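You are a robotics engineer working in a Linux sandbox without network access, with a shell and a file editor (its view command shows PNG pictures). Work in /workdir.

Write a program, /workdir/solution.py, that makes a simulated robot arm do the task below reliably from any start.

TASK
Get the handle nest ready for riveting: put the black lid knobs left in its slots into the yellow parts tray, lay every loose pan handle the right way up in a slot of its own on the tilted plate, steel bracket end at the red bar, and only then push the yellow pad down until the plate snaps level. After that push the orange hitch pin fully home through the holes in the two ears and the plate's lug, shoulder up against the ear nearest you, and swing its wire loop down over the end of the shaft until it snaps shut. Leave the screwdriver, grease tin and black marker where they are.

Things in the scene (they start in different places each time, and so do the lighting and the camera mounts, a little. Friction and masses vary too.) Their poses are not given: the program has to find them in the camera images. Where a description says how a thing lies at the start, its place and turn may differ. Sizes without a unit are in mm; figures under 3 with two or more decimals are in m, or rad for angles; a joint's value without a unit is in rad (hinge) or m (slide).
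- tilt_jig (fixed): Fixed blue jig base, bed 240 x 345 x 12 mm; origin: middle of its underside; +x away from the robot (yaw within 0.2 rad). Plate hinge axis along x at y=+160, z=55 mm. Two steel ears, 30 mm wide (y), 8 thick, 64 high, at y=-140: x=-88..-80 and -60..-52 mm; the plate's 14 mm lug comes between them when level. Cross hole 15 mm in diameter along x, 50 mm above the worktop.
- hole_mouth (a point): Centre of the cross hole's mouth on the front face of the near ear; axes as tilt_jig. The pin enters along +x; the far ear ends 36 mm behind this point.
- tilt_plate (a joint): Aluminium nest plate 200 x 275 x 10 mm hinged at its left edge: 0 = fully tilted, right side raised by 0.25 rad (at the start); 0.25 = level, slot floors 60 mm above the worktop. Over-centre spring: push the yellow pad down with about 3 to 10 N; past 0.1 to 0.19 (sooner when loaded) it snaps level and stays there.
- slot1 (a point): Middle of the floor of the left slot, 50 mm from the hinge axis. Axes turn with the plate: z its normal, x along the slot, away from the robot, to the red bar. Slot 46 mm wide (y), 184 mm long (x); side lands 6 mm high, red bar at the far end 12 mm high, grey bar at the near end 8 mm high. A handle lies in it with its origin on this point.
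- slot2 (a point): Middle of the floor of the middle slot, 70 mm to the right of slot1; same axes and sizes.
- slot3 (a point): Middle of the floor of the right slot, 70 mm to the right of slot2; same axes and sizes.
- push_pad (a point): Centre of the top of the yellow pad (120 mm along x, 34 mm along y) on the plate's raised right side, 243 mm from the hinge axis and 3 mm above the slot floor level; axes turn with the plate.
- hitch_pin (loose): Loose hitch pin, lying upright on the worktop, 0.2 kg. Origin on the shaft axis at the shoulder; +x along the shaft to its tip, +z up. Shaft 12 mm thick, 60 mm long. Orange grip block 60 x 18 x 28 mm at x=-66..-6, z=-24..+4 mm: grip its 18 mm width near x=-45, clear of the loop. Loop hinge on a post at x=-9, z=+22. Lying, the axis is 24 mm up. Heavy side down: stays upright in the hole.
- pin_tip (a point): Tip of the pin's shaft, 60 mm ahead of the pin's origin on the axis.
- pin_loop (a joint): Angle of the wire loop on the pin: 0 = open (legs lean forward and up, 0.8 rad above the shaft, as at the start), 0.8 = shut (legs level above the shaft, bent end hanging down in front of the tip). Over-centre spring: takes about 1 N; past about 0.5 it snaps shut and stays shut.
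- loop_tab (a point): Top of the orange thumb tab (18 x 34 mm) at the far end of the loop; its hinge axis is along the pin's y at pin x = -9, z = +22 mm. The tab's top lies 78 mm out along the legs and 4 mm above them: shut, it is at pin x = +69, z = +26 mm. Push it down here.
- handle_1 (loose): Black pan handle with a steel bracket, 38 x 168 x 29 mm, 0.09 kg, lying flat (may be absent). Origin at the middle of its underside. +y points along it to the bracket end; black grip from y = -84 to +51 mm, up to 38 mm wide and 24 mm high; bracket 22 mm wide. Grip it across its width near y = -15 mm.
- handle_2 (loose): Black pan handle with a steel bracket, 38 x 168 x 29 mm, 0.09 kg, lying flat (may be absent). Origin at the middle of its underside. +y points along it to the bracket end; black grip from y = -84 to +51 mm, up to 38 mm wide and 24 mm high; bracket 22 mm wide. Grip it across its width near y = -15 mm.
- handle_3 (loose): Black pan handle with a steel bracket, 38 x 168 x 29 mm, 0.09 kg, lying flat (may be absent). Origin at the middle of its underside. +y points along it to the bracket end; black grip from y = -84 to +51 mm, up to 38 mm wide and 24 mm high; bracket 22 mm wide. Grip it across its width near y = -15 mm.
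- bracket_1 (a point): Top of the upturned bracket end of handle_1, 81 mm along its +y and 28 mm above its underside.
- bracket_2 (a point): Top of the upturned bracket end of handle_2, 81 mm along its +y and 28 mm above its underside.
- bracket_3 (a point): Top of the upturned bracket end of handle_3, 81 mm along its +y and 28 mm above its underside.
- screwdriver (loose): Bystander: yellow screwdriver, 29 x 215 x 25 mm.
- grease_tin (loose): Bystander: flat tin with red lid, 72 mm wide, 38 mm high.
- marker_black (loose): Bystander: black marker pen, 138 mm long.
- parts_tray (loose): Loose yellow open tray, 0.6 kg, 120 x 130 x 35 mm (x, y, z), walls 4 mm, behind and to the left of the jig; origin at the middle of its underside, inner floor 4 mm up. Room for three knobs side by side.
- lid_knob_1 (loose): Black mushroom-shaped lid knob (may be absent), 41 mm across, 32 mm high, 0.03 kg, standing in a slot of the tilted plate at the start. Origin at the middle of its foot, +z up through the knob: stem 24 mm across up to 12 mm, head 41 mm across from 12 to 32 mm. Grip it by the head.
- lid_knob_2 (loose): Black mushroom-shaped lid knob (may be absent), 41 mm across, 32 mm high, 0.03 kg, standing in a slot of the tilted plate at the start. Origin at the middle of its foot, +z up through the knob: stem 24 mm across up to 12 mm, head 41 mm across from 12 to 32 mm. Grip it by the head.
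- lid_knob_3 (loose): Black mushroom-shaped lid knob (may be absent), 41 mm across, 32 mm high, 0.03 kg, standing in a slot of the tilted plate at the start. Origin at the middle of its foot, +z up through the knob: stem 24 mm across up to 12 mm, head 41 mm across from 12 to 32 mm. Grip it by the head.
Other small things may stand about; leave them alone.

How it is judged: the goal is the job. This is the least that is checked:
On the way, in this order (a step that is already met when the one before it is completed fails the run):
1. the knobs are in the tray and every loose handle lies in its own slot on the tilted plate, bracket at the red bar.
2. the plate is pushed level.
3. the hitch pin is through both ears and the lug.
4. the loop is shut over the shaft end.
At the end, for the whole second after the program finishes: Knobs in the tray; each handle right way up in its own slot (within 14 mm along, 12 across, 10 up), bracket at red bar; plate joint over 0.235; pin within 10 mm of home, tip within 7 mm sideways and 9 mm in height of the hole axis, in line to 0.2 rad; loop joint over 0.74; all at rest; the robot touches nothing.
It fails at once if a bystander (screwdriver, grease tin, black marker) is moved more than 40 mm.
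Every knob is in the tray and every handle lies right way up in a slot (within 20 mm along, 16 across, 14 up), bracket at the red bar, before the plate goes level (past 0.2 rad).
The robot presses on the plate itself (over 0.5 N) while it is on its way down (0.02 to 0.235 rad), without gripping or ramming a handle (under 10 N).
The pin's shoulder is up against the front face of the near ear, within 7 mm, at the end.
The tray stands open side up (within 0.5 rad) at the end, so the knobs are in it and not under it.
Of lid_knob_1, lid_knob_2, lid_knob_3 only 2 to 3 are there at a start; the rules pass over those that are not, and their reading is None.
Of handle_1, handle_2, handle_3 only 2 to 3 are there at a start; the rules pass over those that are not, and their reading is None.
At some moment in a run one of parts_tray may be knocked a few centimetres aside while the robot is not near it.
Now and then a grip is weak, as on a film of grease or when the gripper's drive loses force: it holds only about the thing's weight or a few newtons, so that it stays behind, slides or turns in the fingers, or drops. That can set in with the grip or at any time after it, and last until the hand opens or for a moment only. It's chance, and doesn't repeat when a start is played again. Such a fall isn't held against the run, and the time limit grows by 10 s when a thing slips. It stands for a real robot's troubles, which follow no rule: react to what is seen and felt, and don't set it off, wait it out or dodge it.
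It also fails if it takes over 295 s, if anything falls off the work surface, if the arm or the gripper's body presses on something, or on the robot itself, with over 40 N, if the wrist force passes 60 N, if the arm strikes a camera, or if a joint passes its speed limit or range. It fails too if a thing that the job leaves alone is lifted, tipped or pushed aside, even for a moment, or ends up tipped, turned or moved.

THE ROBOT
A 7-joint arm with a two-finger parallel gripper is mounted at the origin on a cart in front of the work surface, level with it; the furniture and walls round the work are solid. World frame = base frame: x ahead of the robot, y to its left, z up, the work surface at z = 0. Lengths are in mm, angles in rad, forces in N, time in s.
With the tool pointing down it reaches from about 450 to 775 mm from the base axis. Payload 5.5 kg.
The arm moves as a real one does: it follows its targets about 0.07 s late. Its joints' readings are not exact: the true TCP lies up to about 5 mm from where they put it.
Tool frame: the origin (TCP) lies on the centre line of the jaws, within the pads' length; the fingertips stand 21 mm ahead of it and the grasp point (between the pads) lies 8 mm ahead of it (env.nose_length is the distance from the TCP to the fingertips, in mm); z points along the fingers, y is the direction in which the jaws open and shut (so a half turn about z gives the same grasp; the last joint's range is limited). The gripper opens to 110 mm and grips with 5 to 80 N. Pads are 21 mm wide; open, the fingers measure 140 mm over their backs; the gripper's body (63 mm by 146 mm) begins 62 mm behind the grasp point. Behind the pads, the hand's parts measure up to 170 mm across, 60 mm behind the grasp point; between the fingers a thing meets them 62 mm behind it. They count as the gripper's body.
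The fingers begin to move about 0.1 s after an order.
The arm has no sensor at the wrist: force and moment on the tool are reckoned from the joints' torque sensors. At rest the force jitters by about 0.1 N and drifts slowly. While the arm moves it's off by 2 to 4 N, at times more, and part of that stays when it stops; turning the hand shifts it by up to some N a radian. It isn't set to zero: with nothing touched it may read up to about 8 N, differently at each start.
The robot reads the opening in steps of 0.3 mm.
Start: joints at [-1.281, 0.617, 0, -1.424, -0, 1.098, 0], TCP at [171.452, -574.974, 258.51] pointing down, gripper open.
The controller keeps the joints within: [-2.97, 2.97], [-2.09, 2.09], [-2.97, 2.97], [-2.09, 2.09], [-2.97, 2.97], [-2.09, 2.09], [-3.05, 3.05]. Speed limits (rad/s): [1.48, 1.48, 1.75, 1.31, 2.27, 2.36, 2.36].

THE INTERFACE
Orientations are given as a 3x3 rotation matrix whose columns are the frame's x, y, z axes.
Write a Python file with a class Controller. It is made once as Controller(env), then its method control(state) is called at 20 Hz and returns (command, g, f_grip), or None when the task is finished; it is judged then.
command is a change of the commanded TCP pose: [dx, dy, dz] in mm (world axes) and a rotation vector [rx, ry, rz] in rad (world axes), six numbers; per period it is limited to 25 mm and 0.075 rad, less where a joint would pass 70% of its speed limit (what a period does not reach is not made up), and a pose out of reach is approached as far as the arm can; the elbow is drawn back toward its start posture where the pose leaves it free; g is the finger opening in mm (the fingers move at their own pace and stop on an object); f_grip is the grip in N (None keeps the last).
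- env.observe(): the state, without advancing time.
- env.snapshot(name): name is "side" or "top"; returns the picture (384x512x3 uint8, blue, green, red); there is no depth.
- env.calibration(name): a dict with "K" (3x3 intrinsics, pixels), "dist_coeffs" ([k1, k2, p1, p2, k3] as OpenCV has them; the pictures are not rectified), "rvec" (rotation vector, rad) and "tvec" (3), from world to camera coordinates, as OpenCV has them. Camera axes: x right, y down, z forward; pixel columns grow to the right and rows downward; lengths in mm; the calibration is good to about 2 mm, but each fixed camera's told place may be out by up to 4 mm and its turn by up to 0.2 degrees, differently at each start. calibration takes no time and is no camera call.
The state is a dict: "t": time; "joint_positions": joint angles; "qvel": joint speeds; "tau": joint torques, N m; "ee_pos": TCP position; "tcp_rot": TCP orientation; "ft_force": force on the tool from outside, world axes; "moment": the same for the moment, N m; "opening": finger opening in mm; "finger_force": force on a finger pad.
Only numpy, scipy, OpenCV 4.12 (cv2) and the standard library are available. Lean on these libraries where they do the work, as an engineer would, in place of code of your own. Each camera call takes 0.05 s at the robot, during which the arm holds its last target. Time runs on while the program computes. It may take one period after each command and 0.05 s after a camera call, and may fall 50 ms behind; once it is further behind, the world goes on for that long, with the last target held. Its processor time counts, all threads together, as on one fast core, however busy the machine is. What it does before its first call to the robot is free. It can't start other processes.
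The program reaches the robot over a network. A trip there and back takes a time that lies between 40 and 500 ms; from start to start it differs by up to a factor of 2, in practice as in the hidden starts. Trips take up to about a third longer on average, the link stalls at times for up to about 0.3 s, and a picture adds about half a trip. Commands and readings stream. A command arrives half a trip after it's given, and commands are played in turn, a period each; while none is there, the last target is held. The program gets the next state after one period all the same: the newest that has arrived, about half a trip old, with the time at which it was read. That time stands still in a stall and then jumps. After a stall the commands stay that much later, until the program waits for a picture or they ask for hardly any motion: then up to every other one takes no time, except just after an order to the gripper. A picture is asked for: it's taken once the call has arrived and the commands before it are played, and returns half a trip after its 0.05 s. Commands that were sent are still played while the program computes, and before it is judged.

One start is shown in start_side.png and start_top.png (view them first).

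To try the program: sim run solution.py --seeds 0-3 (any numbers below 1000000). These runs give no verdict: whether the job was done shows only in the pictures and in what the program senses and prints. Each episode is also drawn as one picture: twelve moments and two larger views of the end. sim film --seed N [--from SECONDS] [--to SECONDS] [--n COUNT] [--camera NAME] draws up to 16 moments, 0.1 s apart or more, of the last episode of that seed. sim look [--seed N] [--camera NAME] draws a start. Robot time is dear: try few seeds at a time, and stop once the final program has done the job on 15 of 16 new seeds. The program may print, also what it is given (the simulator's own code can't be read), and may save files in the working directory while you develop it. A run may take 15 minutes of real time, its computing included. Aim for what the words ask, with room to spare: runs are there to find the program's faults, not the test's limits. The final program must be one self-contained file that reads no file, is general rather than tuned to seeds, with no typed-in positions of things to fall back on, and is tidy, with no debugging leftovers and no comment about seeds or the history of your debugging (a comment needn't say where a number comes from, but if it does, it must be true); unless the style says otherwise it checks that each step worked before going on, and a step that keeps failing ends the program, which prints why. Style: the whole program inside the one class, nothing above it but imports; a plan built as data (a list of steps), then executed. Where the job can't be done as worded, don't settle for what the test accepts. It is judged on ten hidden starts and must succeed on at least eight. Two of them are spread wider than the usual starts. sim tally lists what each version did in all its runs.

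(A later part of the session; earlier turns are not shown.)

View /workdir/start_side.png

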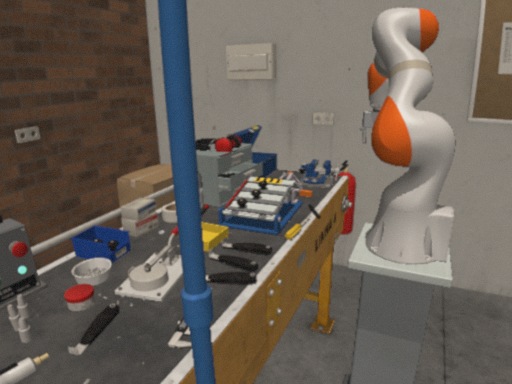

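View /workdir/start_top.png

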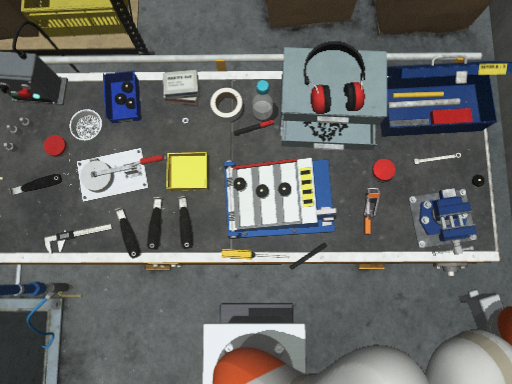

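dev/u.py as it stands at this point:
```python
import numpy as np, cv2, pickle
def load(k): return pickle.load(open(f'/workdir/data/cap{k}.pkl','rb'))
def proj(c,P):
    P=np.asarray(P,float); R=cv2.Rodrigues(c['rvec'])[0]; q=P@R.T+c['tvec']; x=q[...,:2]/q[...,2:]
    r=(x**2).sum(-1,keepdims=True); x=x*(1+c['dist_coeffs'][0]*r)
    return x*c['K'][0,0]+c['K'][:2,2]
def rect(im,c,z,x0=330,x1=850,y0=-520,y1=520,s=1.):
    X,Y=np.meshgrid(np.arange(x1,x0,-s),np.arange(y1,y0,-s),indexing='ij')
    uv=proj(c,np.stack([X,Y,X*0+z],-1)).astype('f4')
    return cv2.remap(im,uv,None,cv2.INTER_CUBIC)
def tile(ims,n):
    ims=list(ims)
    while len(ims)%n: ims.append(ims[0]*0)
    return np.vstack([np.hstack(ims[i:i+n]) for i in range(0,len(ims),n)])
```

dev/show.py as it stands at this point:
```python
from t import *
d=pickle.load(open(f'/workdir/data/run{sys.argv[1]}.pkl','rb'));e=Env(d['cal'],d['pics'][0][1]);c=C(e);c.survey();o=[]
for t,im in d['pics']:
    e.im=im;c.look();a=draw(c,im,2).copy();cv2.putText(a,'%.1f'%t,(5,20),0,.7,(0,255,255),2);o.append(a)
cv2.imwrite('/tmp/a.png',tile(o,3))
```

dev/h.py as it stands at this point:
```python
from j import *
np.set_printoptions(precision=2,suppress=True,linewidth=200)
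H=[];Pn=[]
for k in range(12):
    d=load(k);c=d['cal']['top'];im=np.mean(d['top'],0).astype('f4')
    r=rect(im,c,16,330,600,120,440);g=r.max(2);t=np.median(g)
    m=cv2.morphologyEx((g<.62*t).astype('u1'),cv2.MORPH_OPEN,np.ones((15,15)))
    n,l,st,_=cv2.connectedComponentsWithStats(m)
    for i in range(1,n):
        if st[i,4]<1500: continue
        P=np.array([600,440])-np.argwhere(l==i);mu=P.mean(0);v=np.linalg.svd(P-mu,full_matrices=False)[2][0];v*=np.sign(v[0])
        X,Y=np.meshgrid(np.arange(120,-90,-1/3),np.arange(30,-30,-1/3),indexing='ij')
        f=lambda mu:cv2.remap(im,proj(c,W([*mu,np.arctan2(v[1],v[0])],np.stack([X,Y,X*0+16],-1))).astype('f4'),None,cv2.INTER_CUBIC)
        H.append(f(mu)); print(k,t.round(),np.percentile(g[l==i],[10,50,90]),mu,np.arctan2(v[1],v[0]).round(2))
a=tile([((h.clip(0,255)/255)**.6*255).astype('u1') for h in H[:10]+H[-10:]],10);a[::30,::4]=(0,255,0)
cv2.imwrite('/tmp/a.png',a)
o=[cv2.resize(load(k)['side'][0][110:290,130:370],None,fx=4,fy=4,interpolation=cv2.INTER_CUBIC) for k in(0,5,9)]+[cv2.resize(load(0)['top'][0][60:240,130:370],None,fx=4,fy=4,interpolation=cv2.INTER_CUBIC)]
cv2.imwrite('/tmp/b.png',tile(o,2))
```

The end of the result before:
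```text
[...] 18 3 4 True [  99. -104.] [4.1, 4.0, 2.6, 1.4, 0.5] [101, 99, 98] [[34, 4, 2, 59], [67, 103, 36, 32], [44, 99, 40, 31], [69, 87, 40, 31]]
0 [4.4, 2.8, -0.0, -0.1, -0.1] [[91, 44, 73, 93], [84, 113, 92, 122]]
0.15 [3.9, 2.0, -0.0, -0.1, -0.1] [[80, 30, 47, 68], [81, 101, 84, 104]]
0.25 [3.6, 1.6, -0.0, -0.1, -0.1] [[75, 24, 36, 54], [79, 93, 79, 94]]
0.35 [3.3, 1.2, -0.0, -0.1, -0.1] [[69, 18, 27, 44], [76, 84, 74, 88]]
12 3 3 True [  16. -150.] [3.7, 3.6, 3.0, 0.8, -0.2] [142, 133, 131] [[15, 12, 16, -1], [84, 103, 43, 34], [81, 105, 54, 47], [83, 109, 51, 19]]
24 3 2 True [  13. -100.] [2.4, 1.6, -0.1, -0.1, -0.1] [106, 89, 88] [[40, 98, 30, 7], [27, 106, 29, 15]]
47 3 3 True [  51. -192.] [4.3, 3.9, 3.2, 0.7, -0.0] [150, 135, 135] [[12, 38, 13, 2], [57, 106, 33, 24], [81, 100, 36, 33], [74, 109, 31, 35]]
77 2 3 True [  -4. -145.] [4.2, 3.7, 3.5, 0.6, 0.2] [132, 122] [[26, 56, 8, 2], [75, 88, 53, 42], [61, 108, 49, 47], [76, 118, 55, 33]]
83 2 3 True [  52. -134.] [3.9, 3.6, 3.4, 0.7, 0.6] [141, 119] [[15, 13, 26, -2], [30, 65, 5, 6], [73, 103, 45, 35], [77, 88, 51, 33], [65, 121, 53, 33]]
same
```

```bash
cd /workdir; awk 'length>120' solution.py; md5sum solution.py; for s in 3000-3003 3004-3007; do sim run solution.py --seeds $s | grep -v 'drawn\|printed'; done
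```

```text
d42c5a179f78677805446eafaa32b90d  solution.py
seed 3000: ran (161.56 s, 3.39 s of it while the program computed)
  peaks (forces smoothed over 0.04 s; joint_speed as a share of its limit): {'wrist_N': 14.78, 'joint_speed': 0.56}
    Found 3 knobs and 2 handles.
    Done.
seed 3001: ran (141.36 s, 3.18 s of it while the program computed)
  peaks (forces smoothed over 0.04 s; joint_speed as a share of its limit): {'wrist_N': 16.12, 'joint_speed': 0.56}
    Found 2 knobs and 2 handles.
    Done.
seed 3002: ran (177.99 s, 3.57 s of it while the program computed)
  peaks (forces smoothed over 0.04 s; joint_speed as a share of its limit): {'wrist_N': 16.84, 'joint_speed': 0.56}
    Found 2 knobs and 3 handles.
    Done.
seed 3003: ran (192.3 s, 4.42 s of it while the program computed)
  peaks (forces smoothed over 0.04 s; joint_speed as a share of its limit): {'wrist_N': 16.66, 'joint_speed': 0.56}
    Found 3 knobs and 3 handles.
    Done.
4 run
seed 3004: ran (174.48 s, 3.7 s of it while the program computed)
  peaks (forces smoothed over 0.04 s; joint_speed as a share of its limit): {'wrist_N': 16.87, 'joint_speed': 0.56}
    Found 3 knobs and 3 handles.
    Done.
seed 3005: ran (157.05 s, 3.28 s of it while the program computed)
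  peaks (forces smoothed over 0.04 s; joint_speed as a share of its limit): {'wrist_N': 20.01, 'joint_speed': 0.56}
    Found 2 knobs and 3 handles.
    Done.
seed 3006: ran (191.18 s, 3.85 s of it while the program computed)
  peaks (forces smoothed over 0.04 s; joint_speed as a share of its limit): {'wrist_N': 16.06, 'joint_speed': 0.52}
    Found 3 knobs and 3 handles.
    Done.
seed 3007: ran (146.16 s, 2.76 s of it while the program computed)
  peaks (forces smoothed over 0.04 s; joint_speed as a share of its limit): {'wrist_N': 16.55, 'joint_speed': 0.57}
    Found 2 knobs and 2 handles.
    Done.
4 run
```

```bash
cd /workdir; for s in 3008-3011 3012-3015; do sim run solution.py --seeds $s | grep -v 'drawn\|printed'; done; md5sum solution.py; sim tally; cd dev; python3 -c "
from u import *
import glob
o=[]
for s in range(3000,3016):
    a=cv2.resize(cv2.imread(glob.glob(f'../pics/film_*_{s}.png')[0])[795:1000,95:495],None,fx=2.3,fy=2.3,interpolation=cv2.INTER_CUBIC);cv2.putText(a,str(s),(5,25),0,.8,(0,255,255),2);o.append(a)
cv2.imwrite('/tmp/a.png',tile(o[:8],2));cv2.imwrite('/tmp/b.png',tile(o[8:],2))"
```

View /tmp/a.png

View /tmp/b.png

```text
seed 3008: ran (194.31 s, 3.82 s of it while the program computed)
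  peaks (forces smoothed over 0.04 s; joint_speed as a share of its limit): {'wrist_N': 16.66, 'joint_speed': 0.56}
    Found 3 knobs and 3 handles.
    Done.
seed 3009: ran (164.54 s, 3.47 s of it while the program computed)
  peaks (forces smoothed over 0.04 s; joint_speed as a share of its limit): {'wrist_N': 24.97, 'joint_speed': 0.56}
    Found 3 knobs and 2 handles.
    Done.
seed 3010: ran (182.67 s, 3.45 s of it while the program computed)
  peaks (forces smoothed over 0.04 s; joint_speed as a share of its limit): {'wrist_N': 15.26, 'joint_speed': 0.56}
    Found 3 knobs and 3 handles.
    Done.
seed 3011: ran (179.92 s, 3.19 s of it while the program computed)
  peaks (forces smoothed over 0.04 s; joint_speed as a share of its limit): {'wrist_N': 16.96, 'joint_speed': 0.56}
    Found 2 knobs and 3 handles.
    Done.
4 run
seed 3012: ran (184.25 s, 3.88 s of it while the program computed)
  peaks (forces smoothed over 0.04 s; joint_speed as a share of its limit): {'wrist_N': 15.74, 'joint_speed': 0.56}
    Found 3 knobs and 3 handles.
    Done.
seed 3013: ran (183.67 s, 3.63 s of it while the program computed)
  peaks (forces smoothed over 0.04 s; joint_speed as a share of its limit): {'wrist_N': 15.69, 'joint_speed': 0.56}
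    Found 3 knobs and 3 handles.
    Done.
seed 3014: ran (183.42 s, 4.06 s of it while the program computed)
  peaks (forces smoothed over 0.04 s; joint_speed as a share of its limit): {'wrist_N': 15.51, 'joint_speed': 0.56}
    Found 3 knobs and 2 handles.
    Done.
seed 3015: ran (165.47 s, 3.07 s of it while the program computed)
  peaks (forces smoothed over 0.04 s; joint_speed as a share of its limit): {'wrist_N': 16.72, 'joint_speed': 0.53}
    Found 3 knobs and 2 handles.
    Done.
4 run
d42c5a179f78677805446eafaa32b90d  solution.py
versions 1-2: 13 runs
version 3, dev/logged.py: 1 runs, on seeds 0; peak wrist force 20 N, highest fall 10 mm, largest shift of a thing to be left alone 0 mm
version 4, dev/logged.py: 2 runs, on seeds 0-1; peak wrist force 18 N, highest fall 10 mm, largest shift of a thing to be left alone 0 mm
version 5, dev/logged.py: 4 runs, on seeds 2-5; peak wrist force 87 N, highest fall 10 mm, largest shift of a thing to be left alone 0 mm
version 6, dev/logged.py: 1 runs, on seeds 5; peak wrist force 43 N, highest fall 10 mm, largest shift of a thing to be left alone 0 mm
version 7, dev/logged.py: 4 runs, on seeds 6-9; peak wrist force 62 N, highest fall 79 mm, largest shift of a thing to be left alone 23 mm
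version 8, dev/logged.py: 4 runs, on seeds 6,8,10-11; peak wrist force 0 N, highest fall 0 mm, largest shift of a thing to be left alone 0 mm
version 9, dev/logged.py: 4 runs, on seeds 6,8,10-11; peak wrist force 39 N, highest fall 78 mm, largest shift of a thing to be left alone 2 mm
version 10, dev/logged.py: 1 runs, on seeds 4; peak wrist force 15 N, highest fall 12 mm, largest shift of a thing to be left alone 0 mm
version 11, dev/logged.py: 4 runs, on seeds 538,545,565,590; peak wrist force 17 N, highest fall 10 mm, largest shift of a thing to be left alone 0 mm
version 12, solution.py: 16 runs, on seeds 1000-1015; peak wrist force 28 N, highest fall 13 mm, largest shift of a thing to be left alone 0 mm
version 13, solution.py: 5 runs, on seeds 1010,2000-2003; peak wrist force 20 N, highest fall 10 mm, largest shift of a thing to be left alone 0 mm
version 14, solution.py as it stands: 16 runs, on seeds 3000-3015; peak wrist force 25 N, highest fall 13 mm, largest shift of a thing to be left alone 0 mm
```

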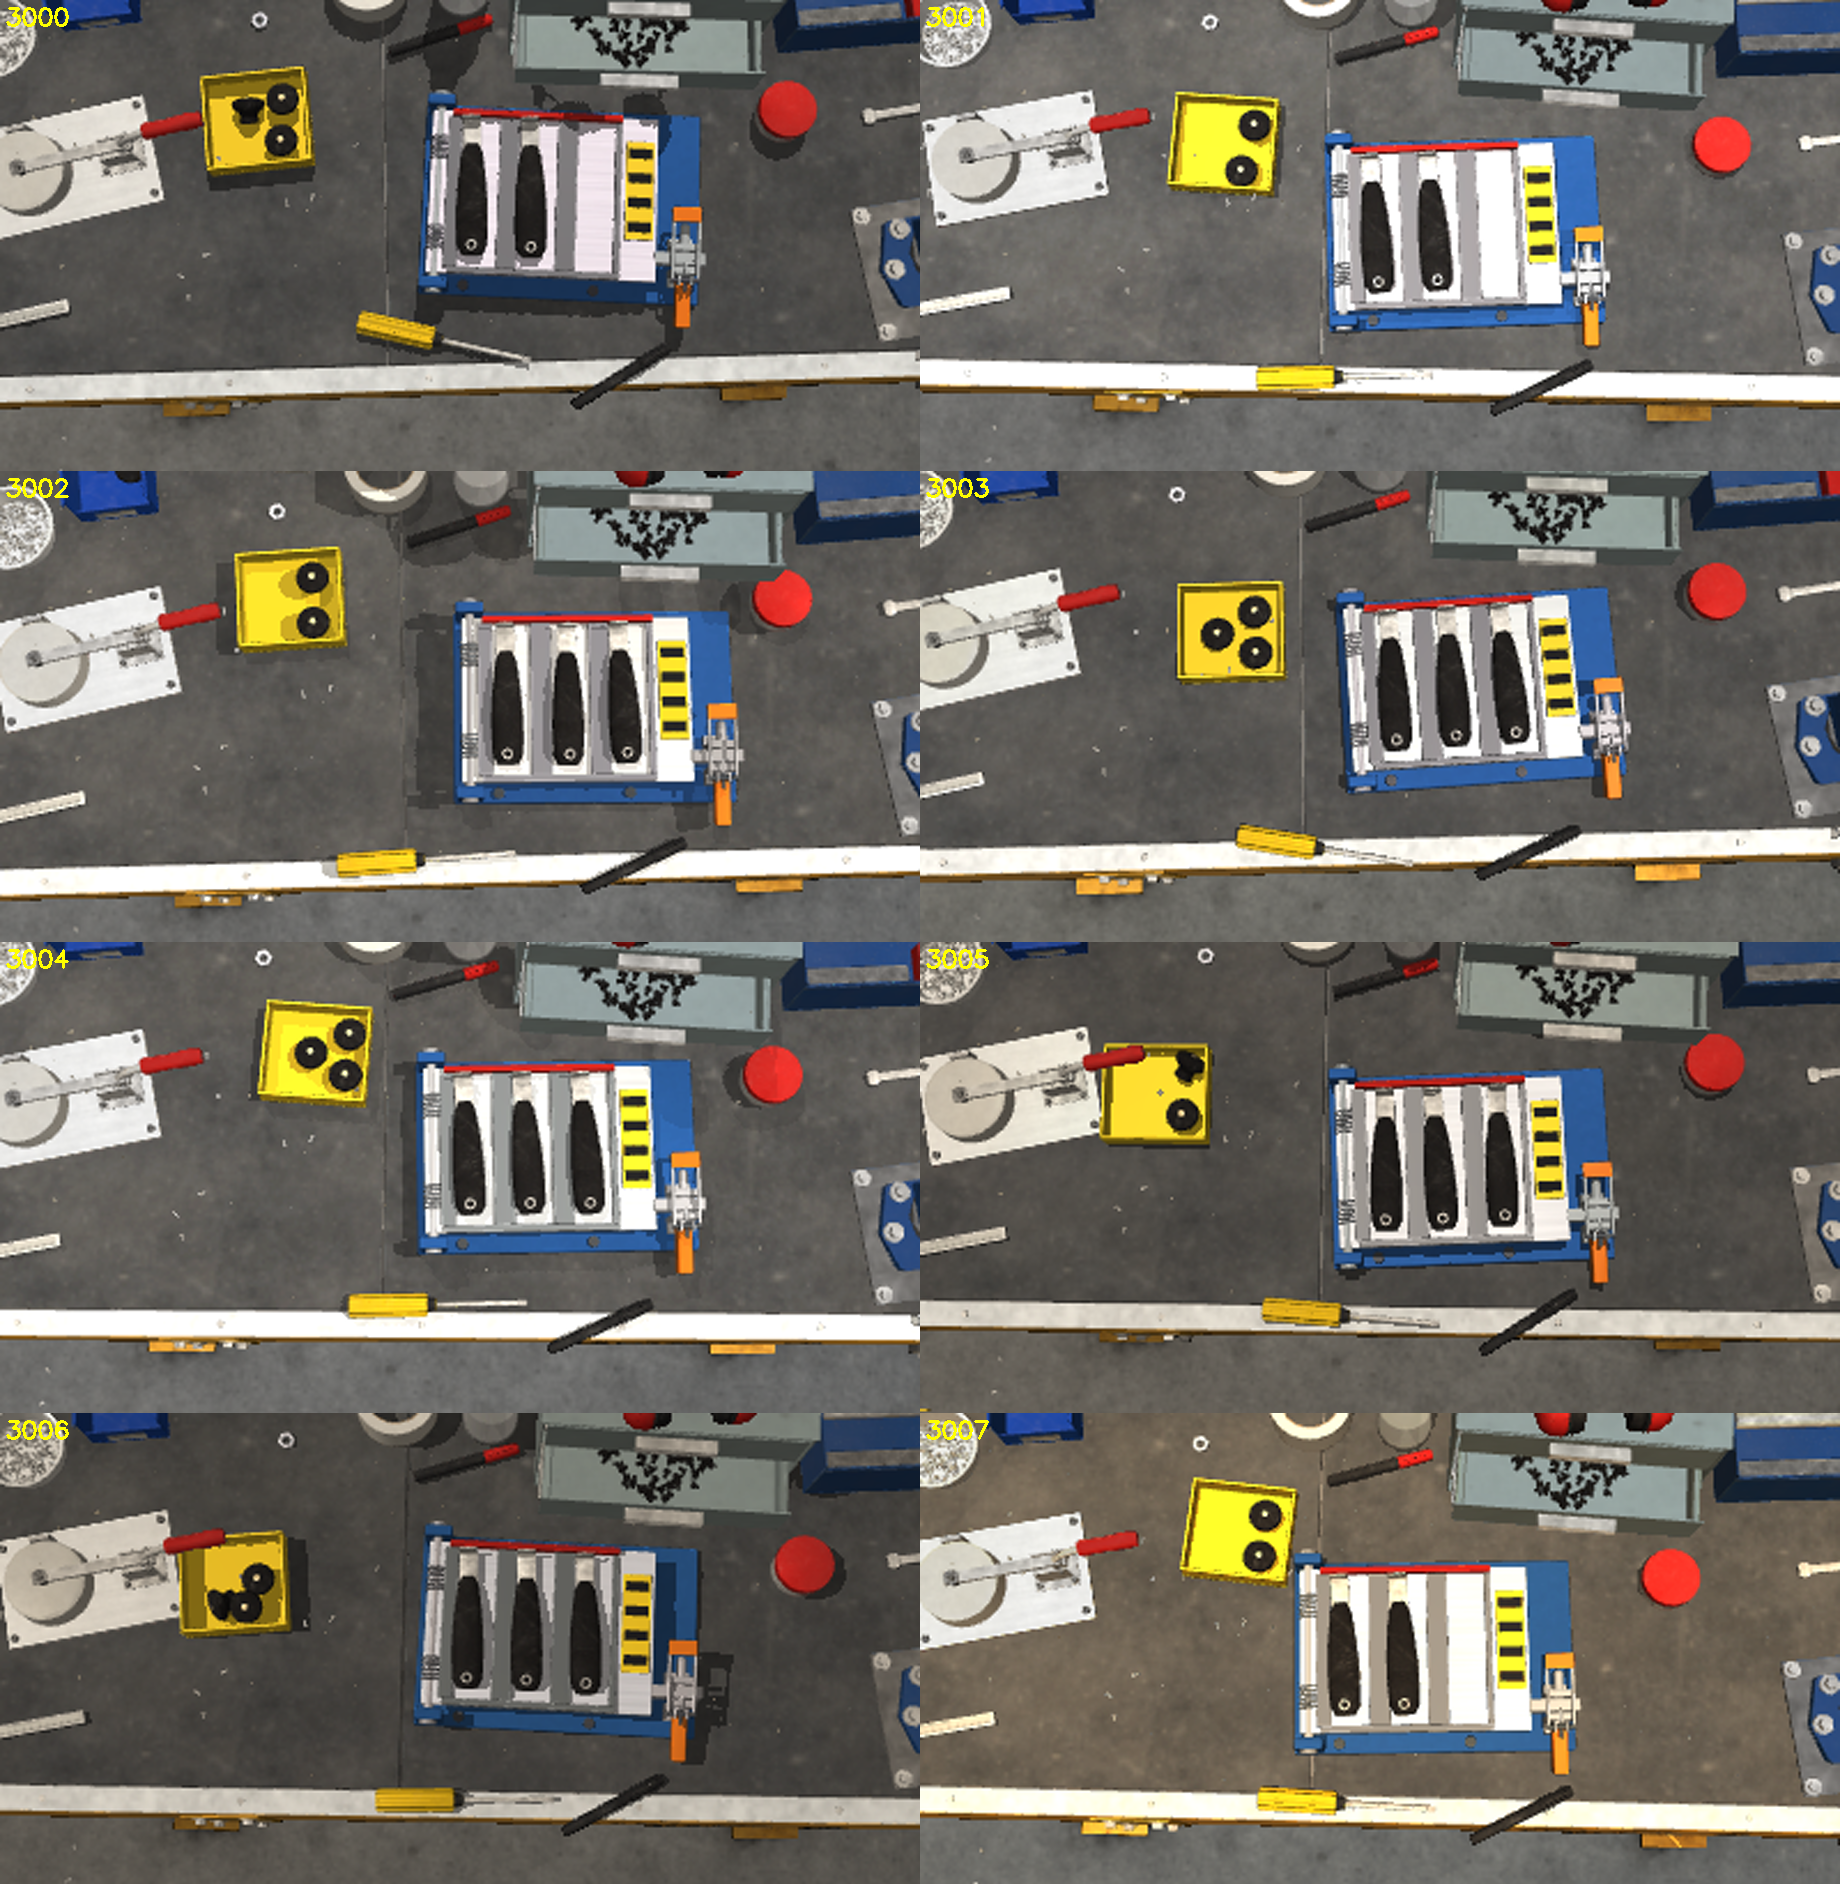

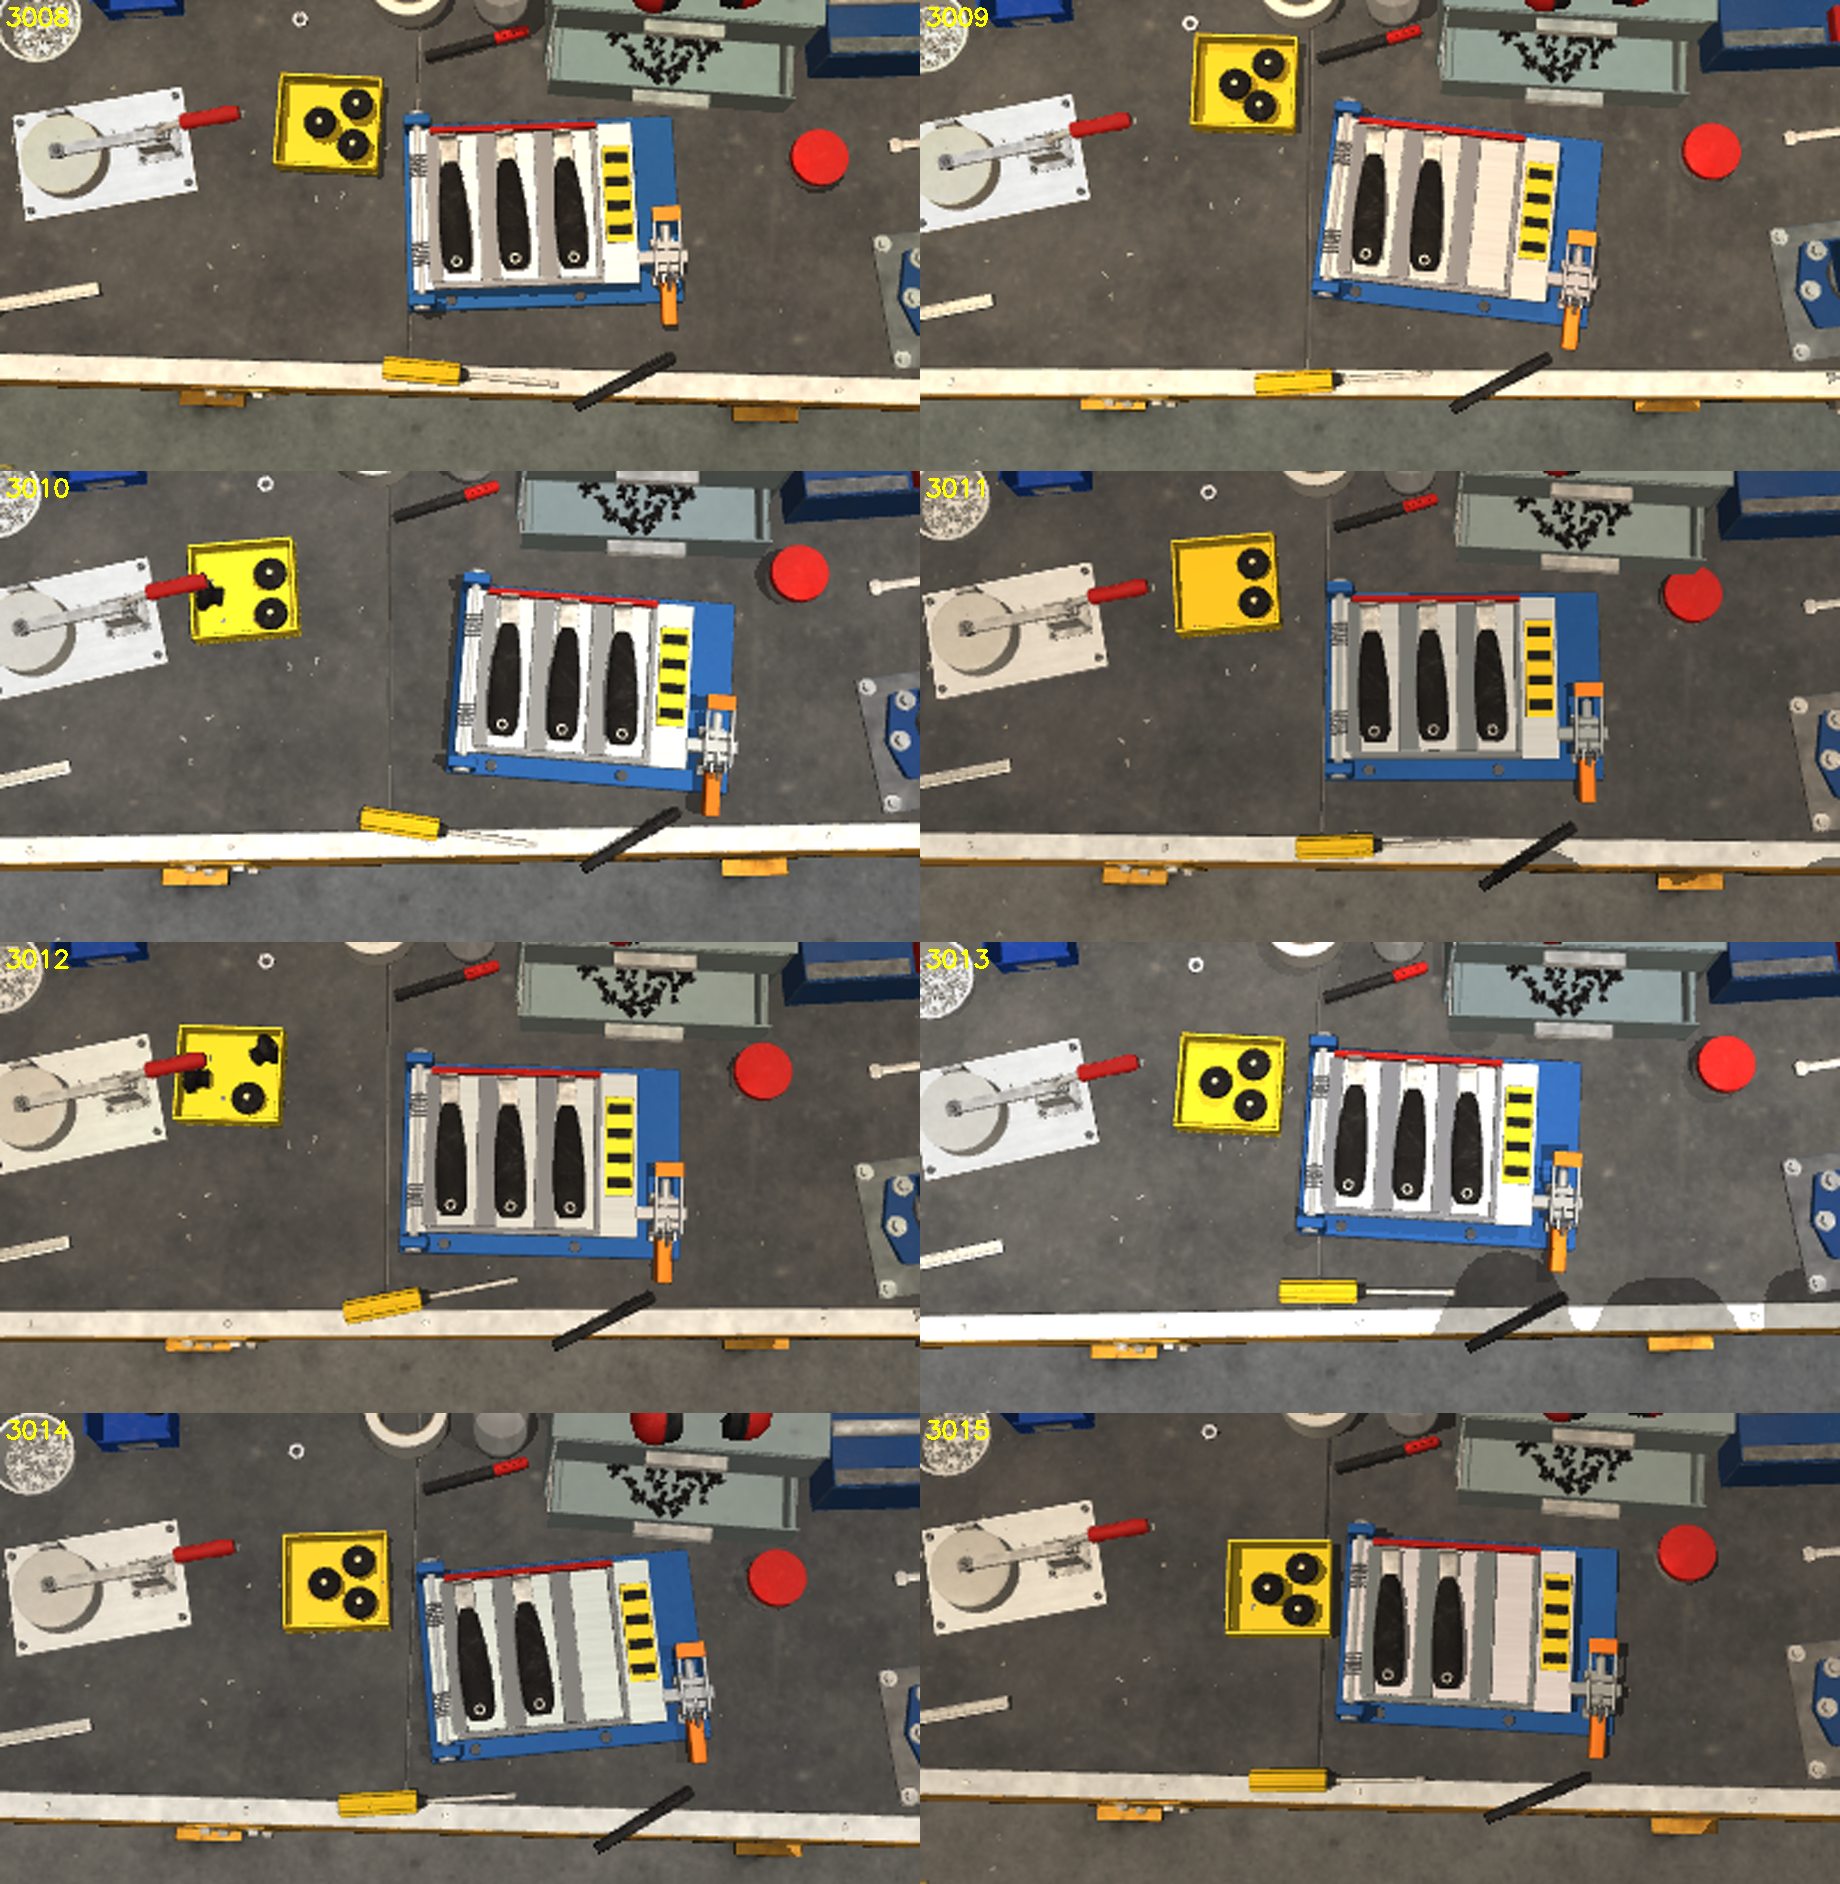

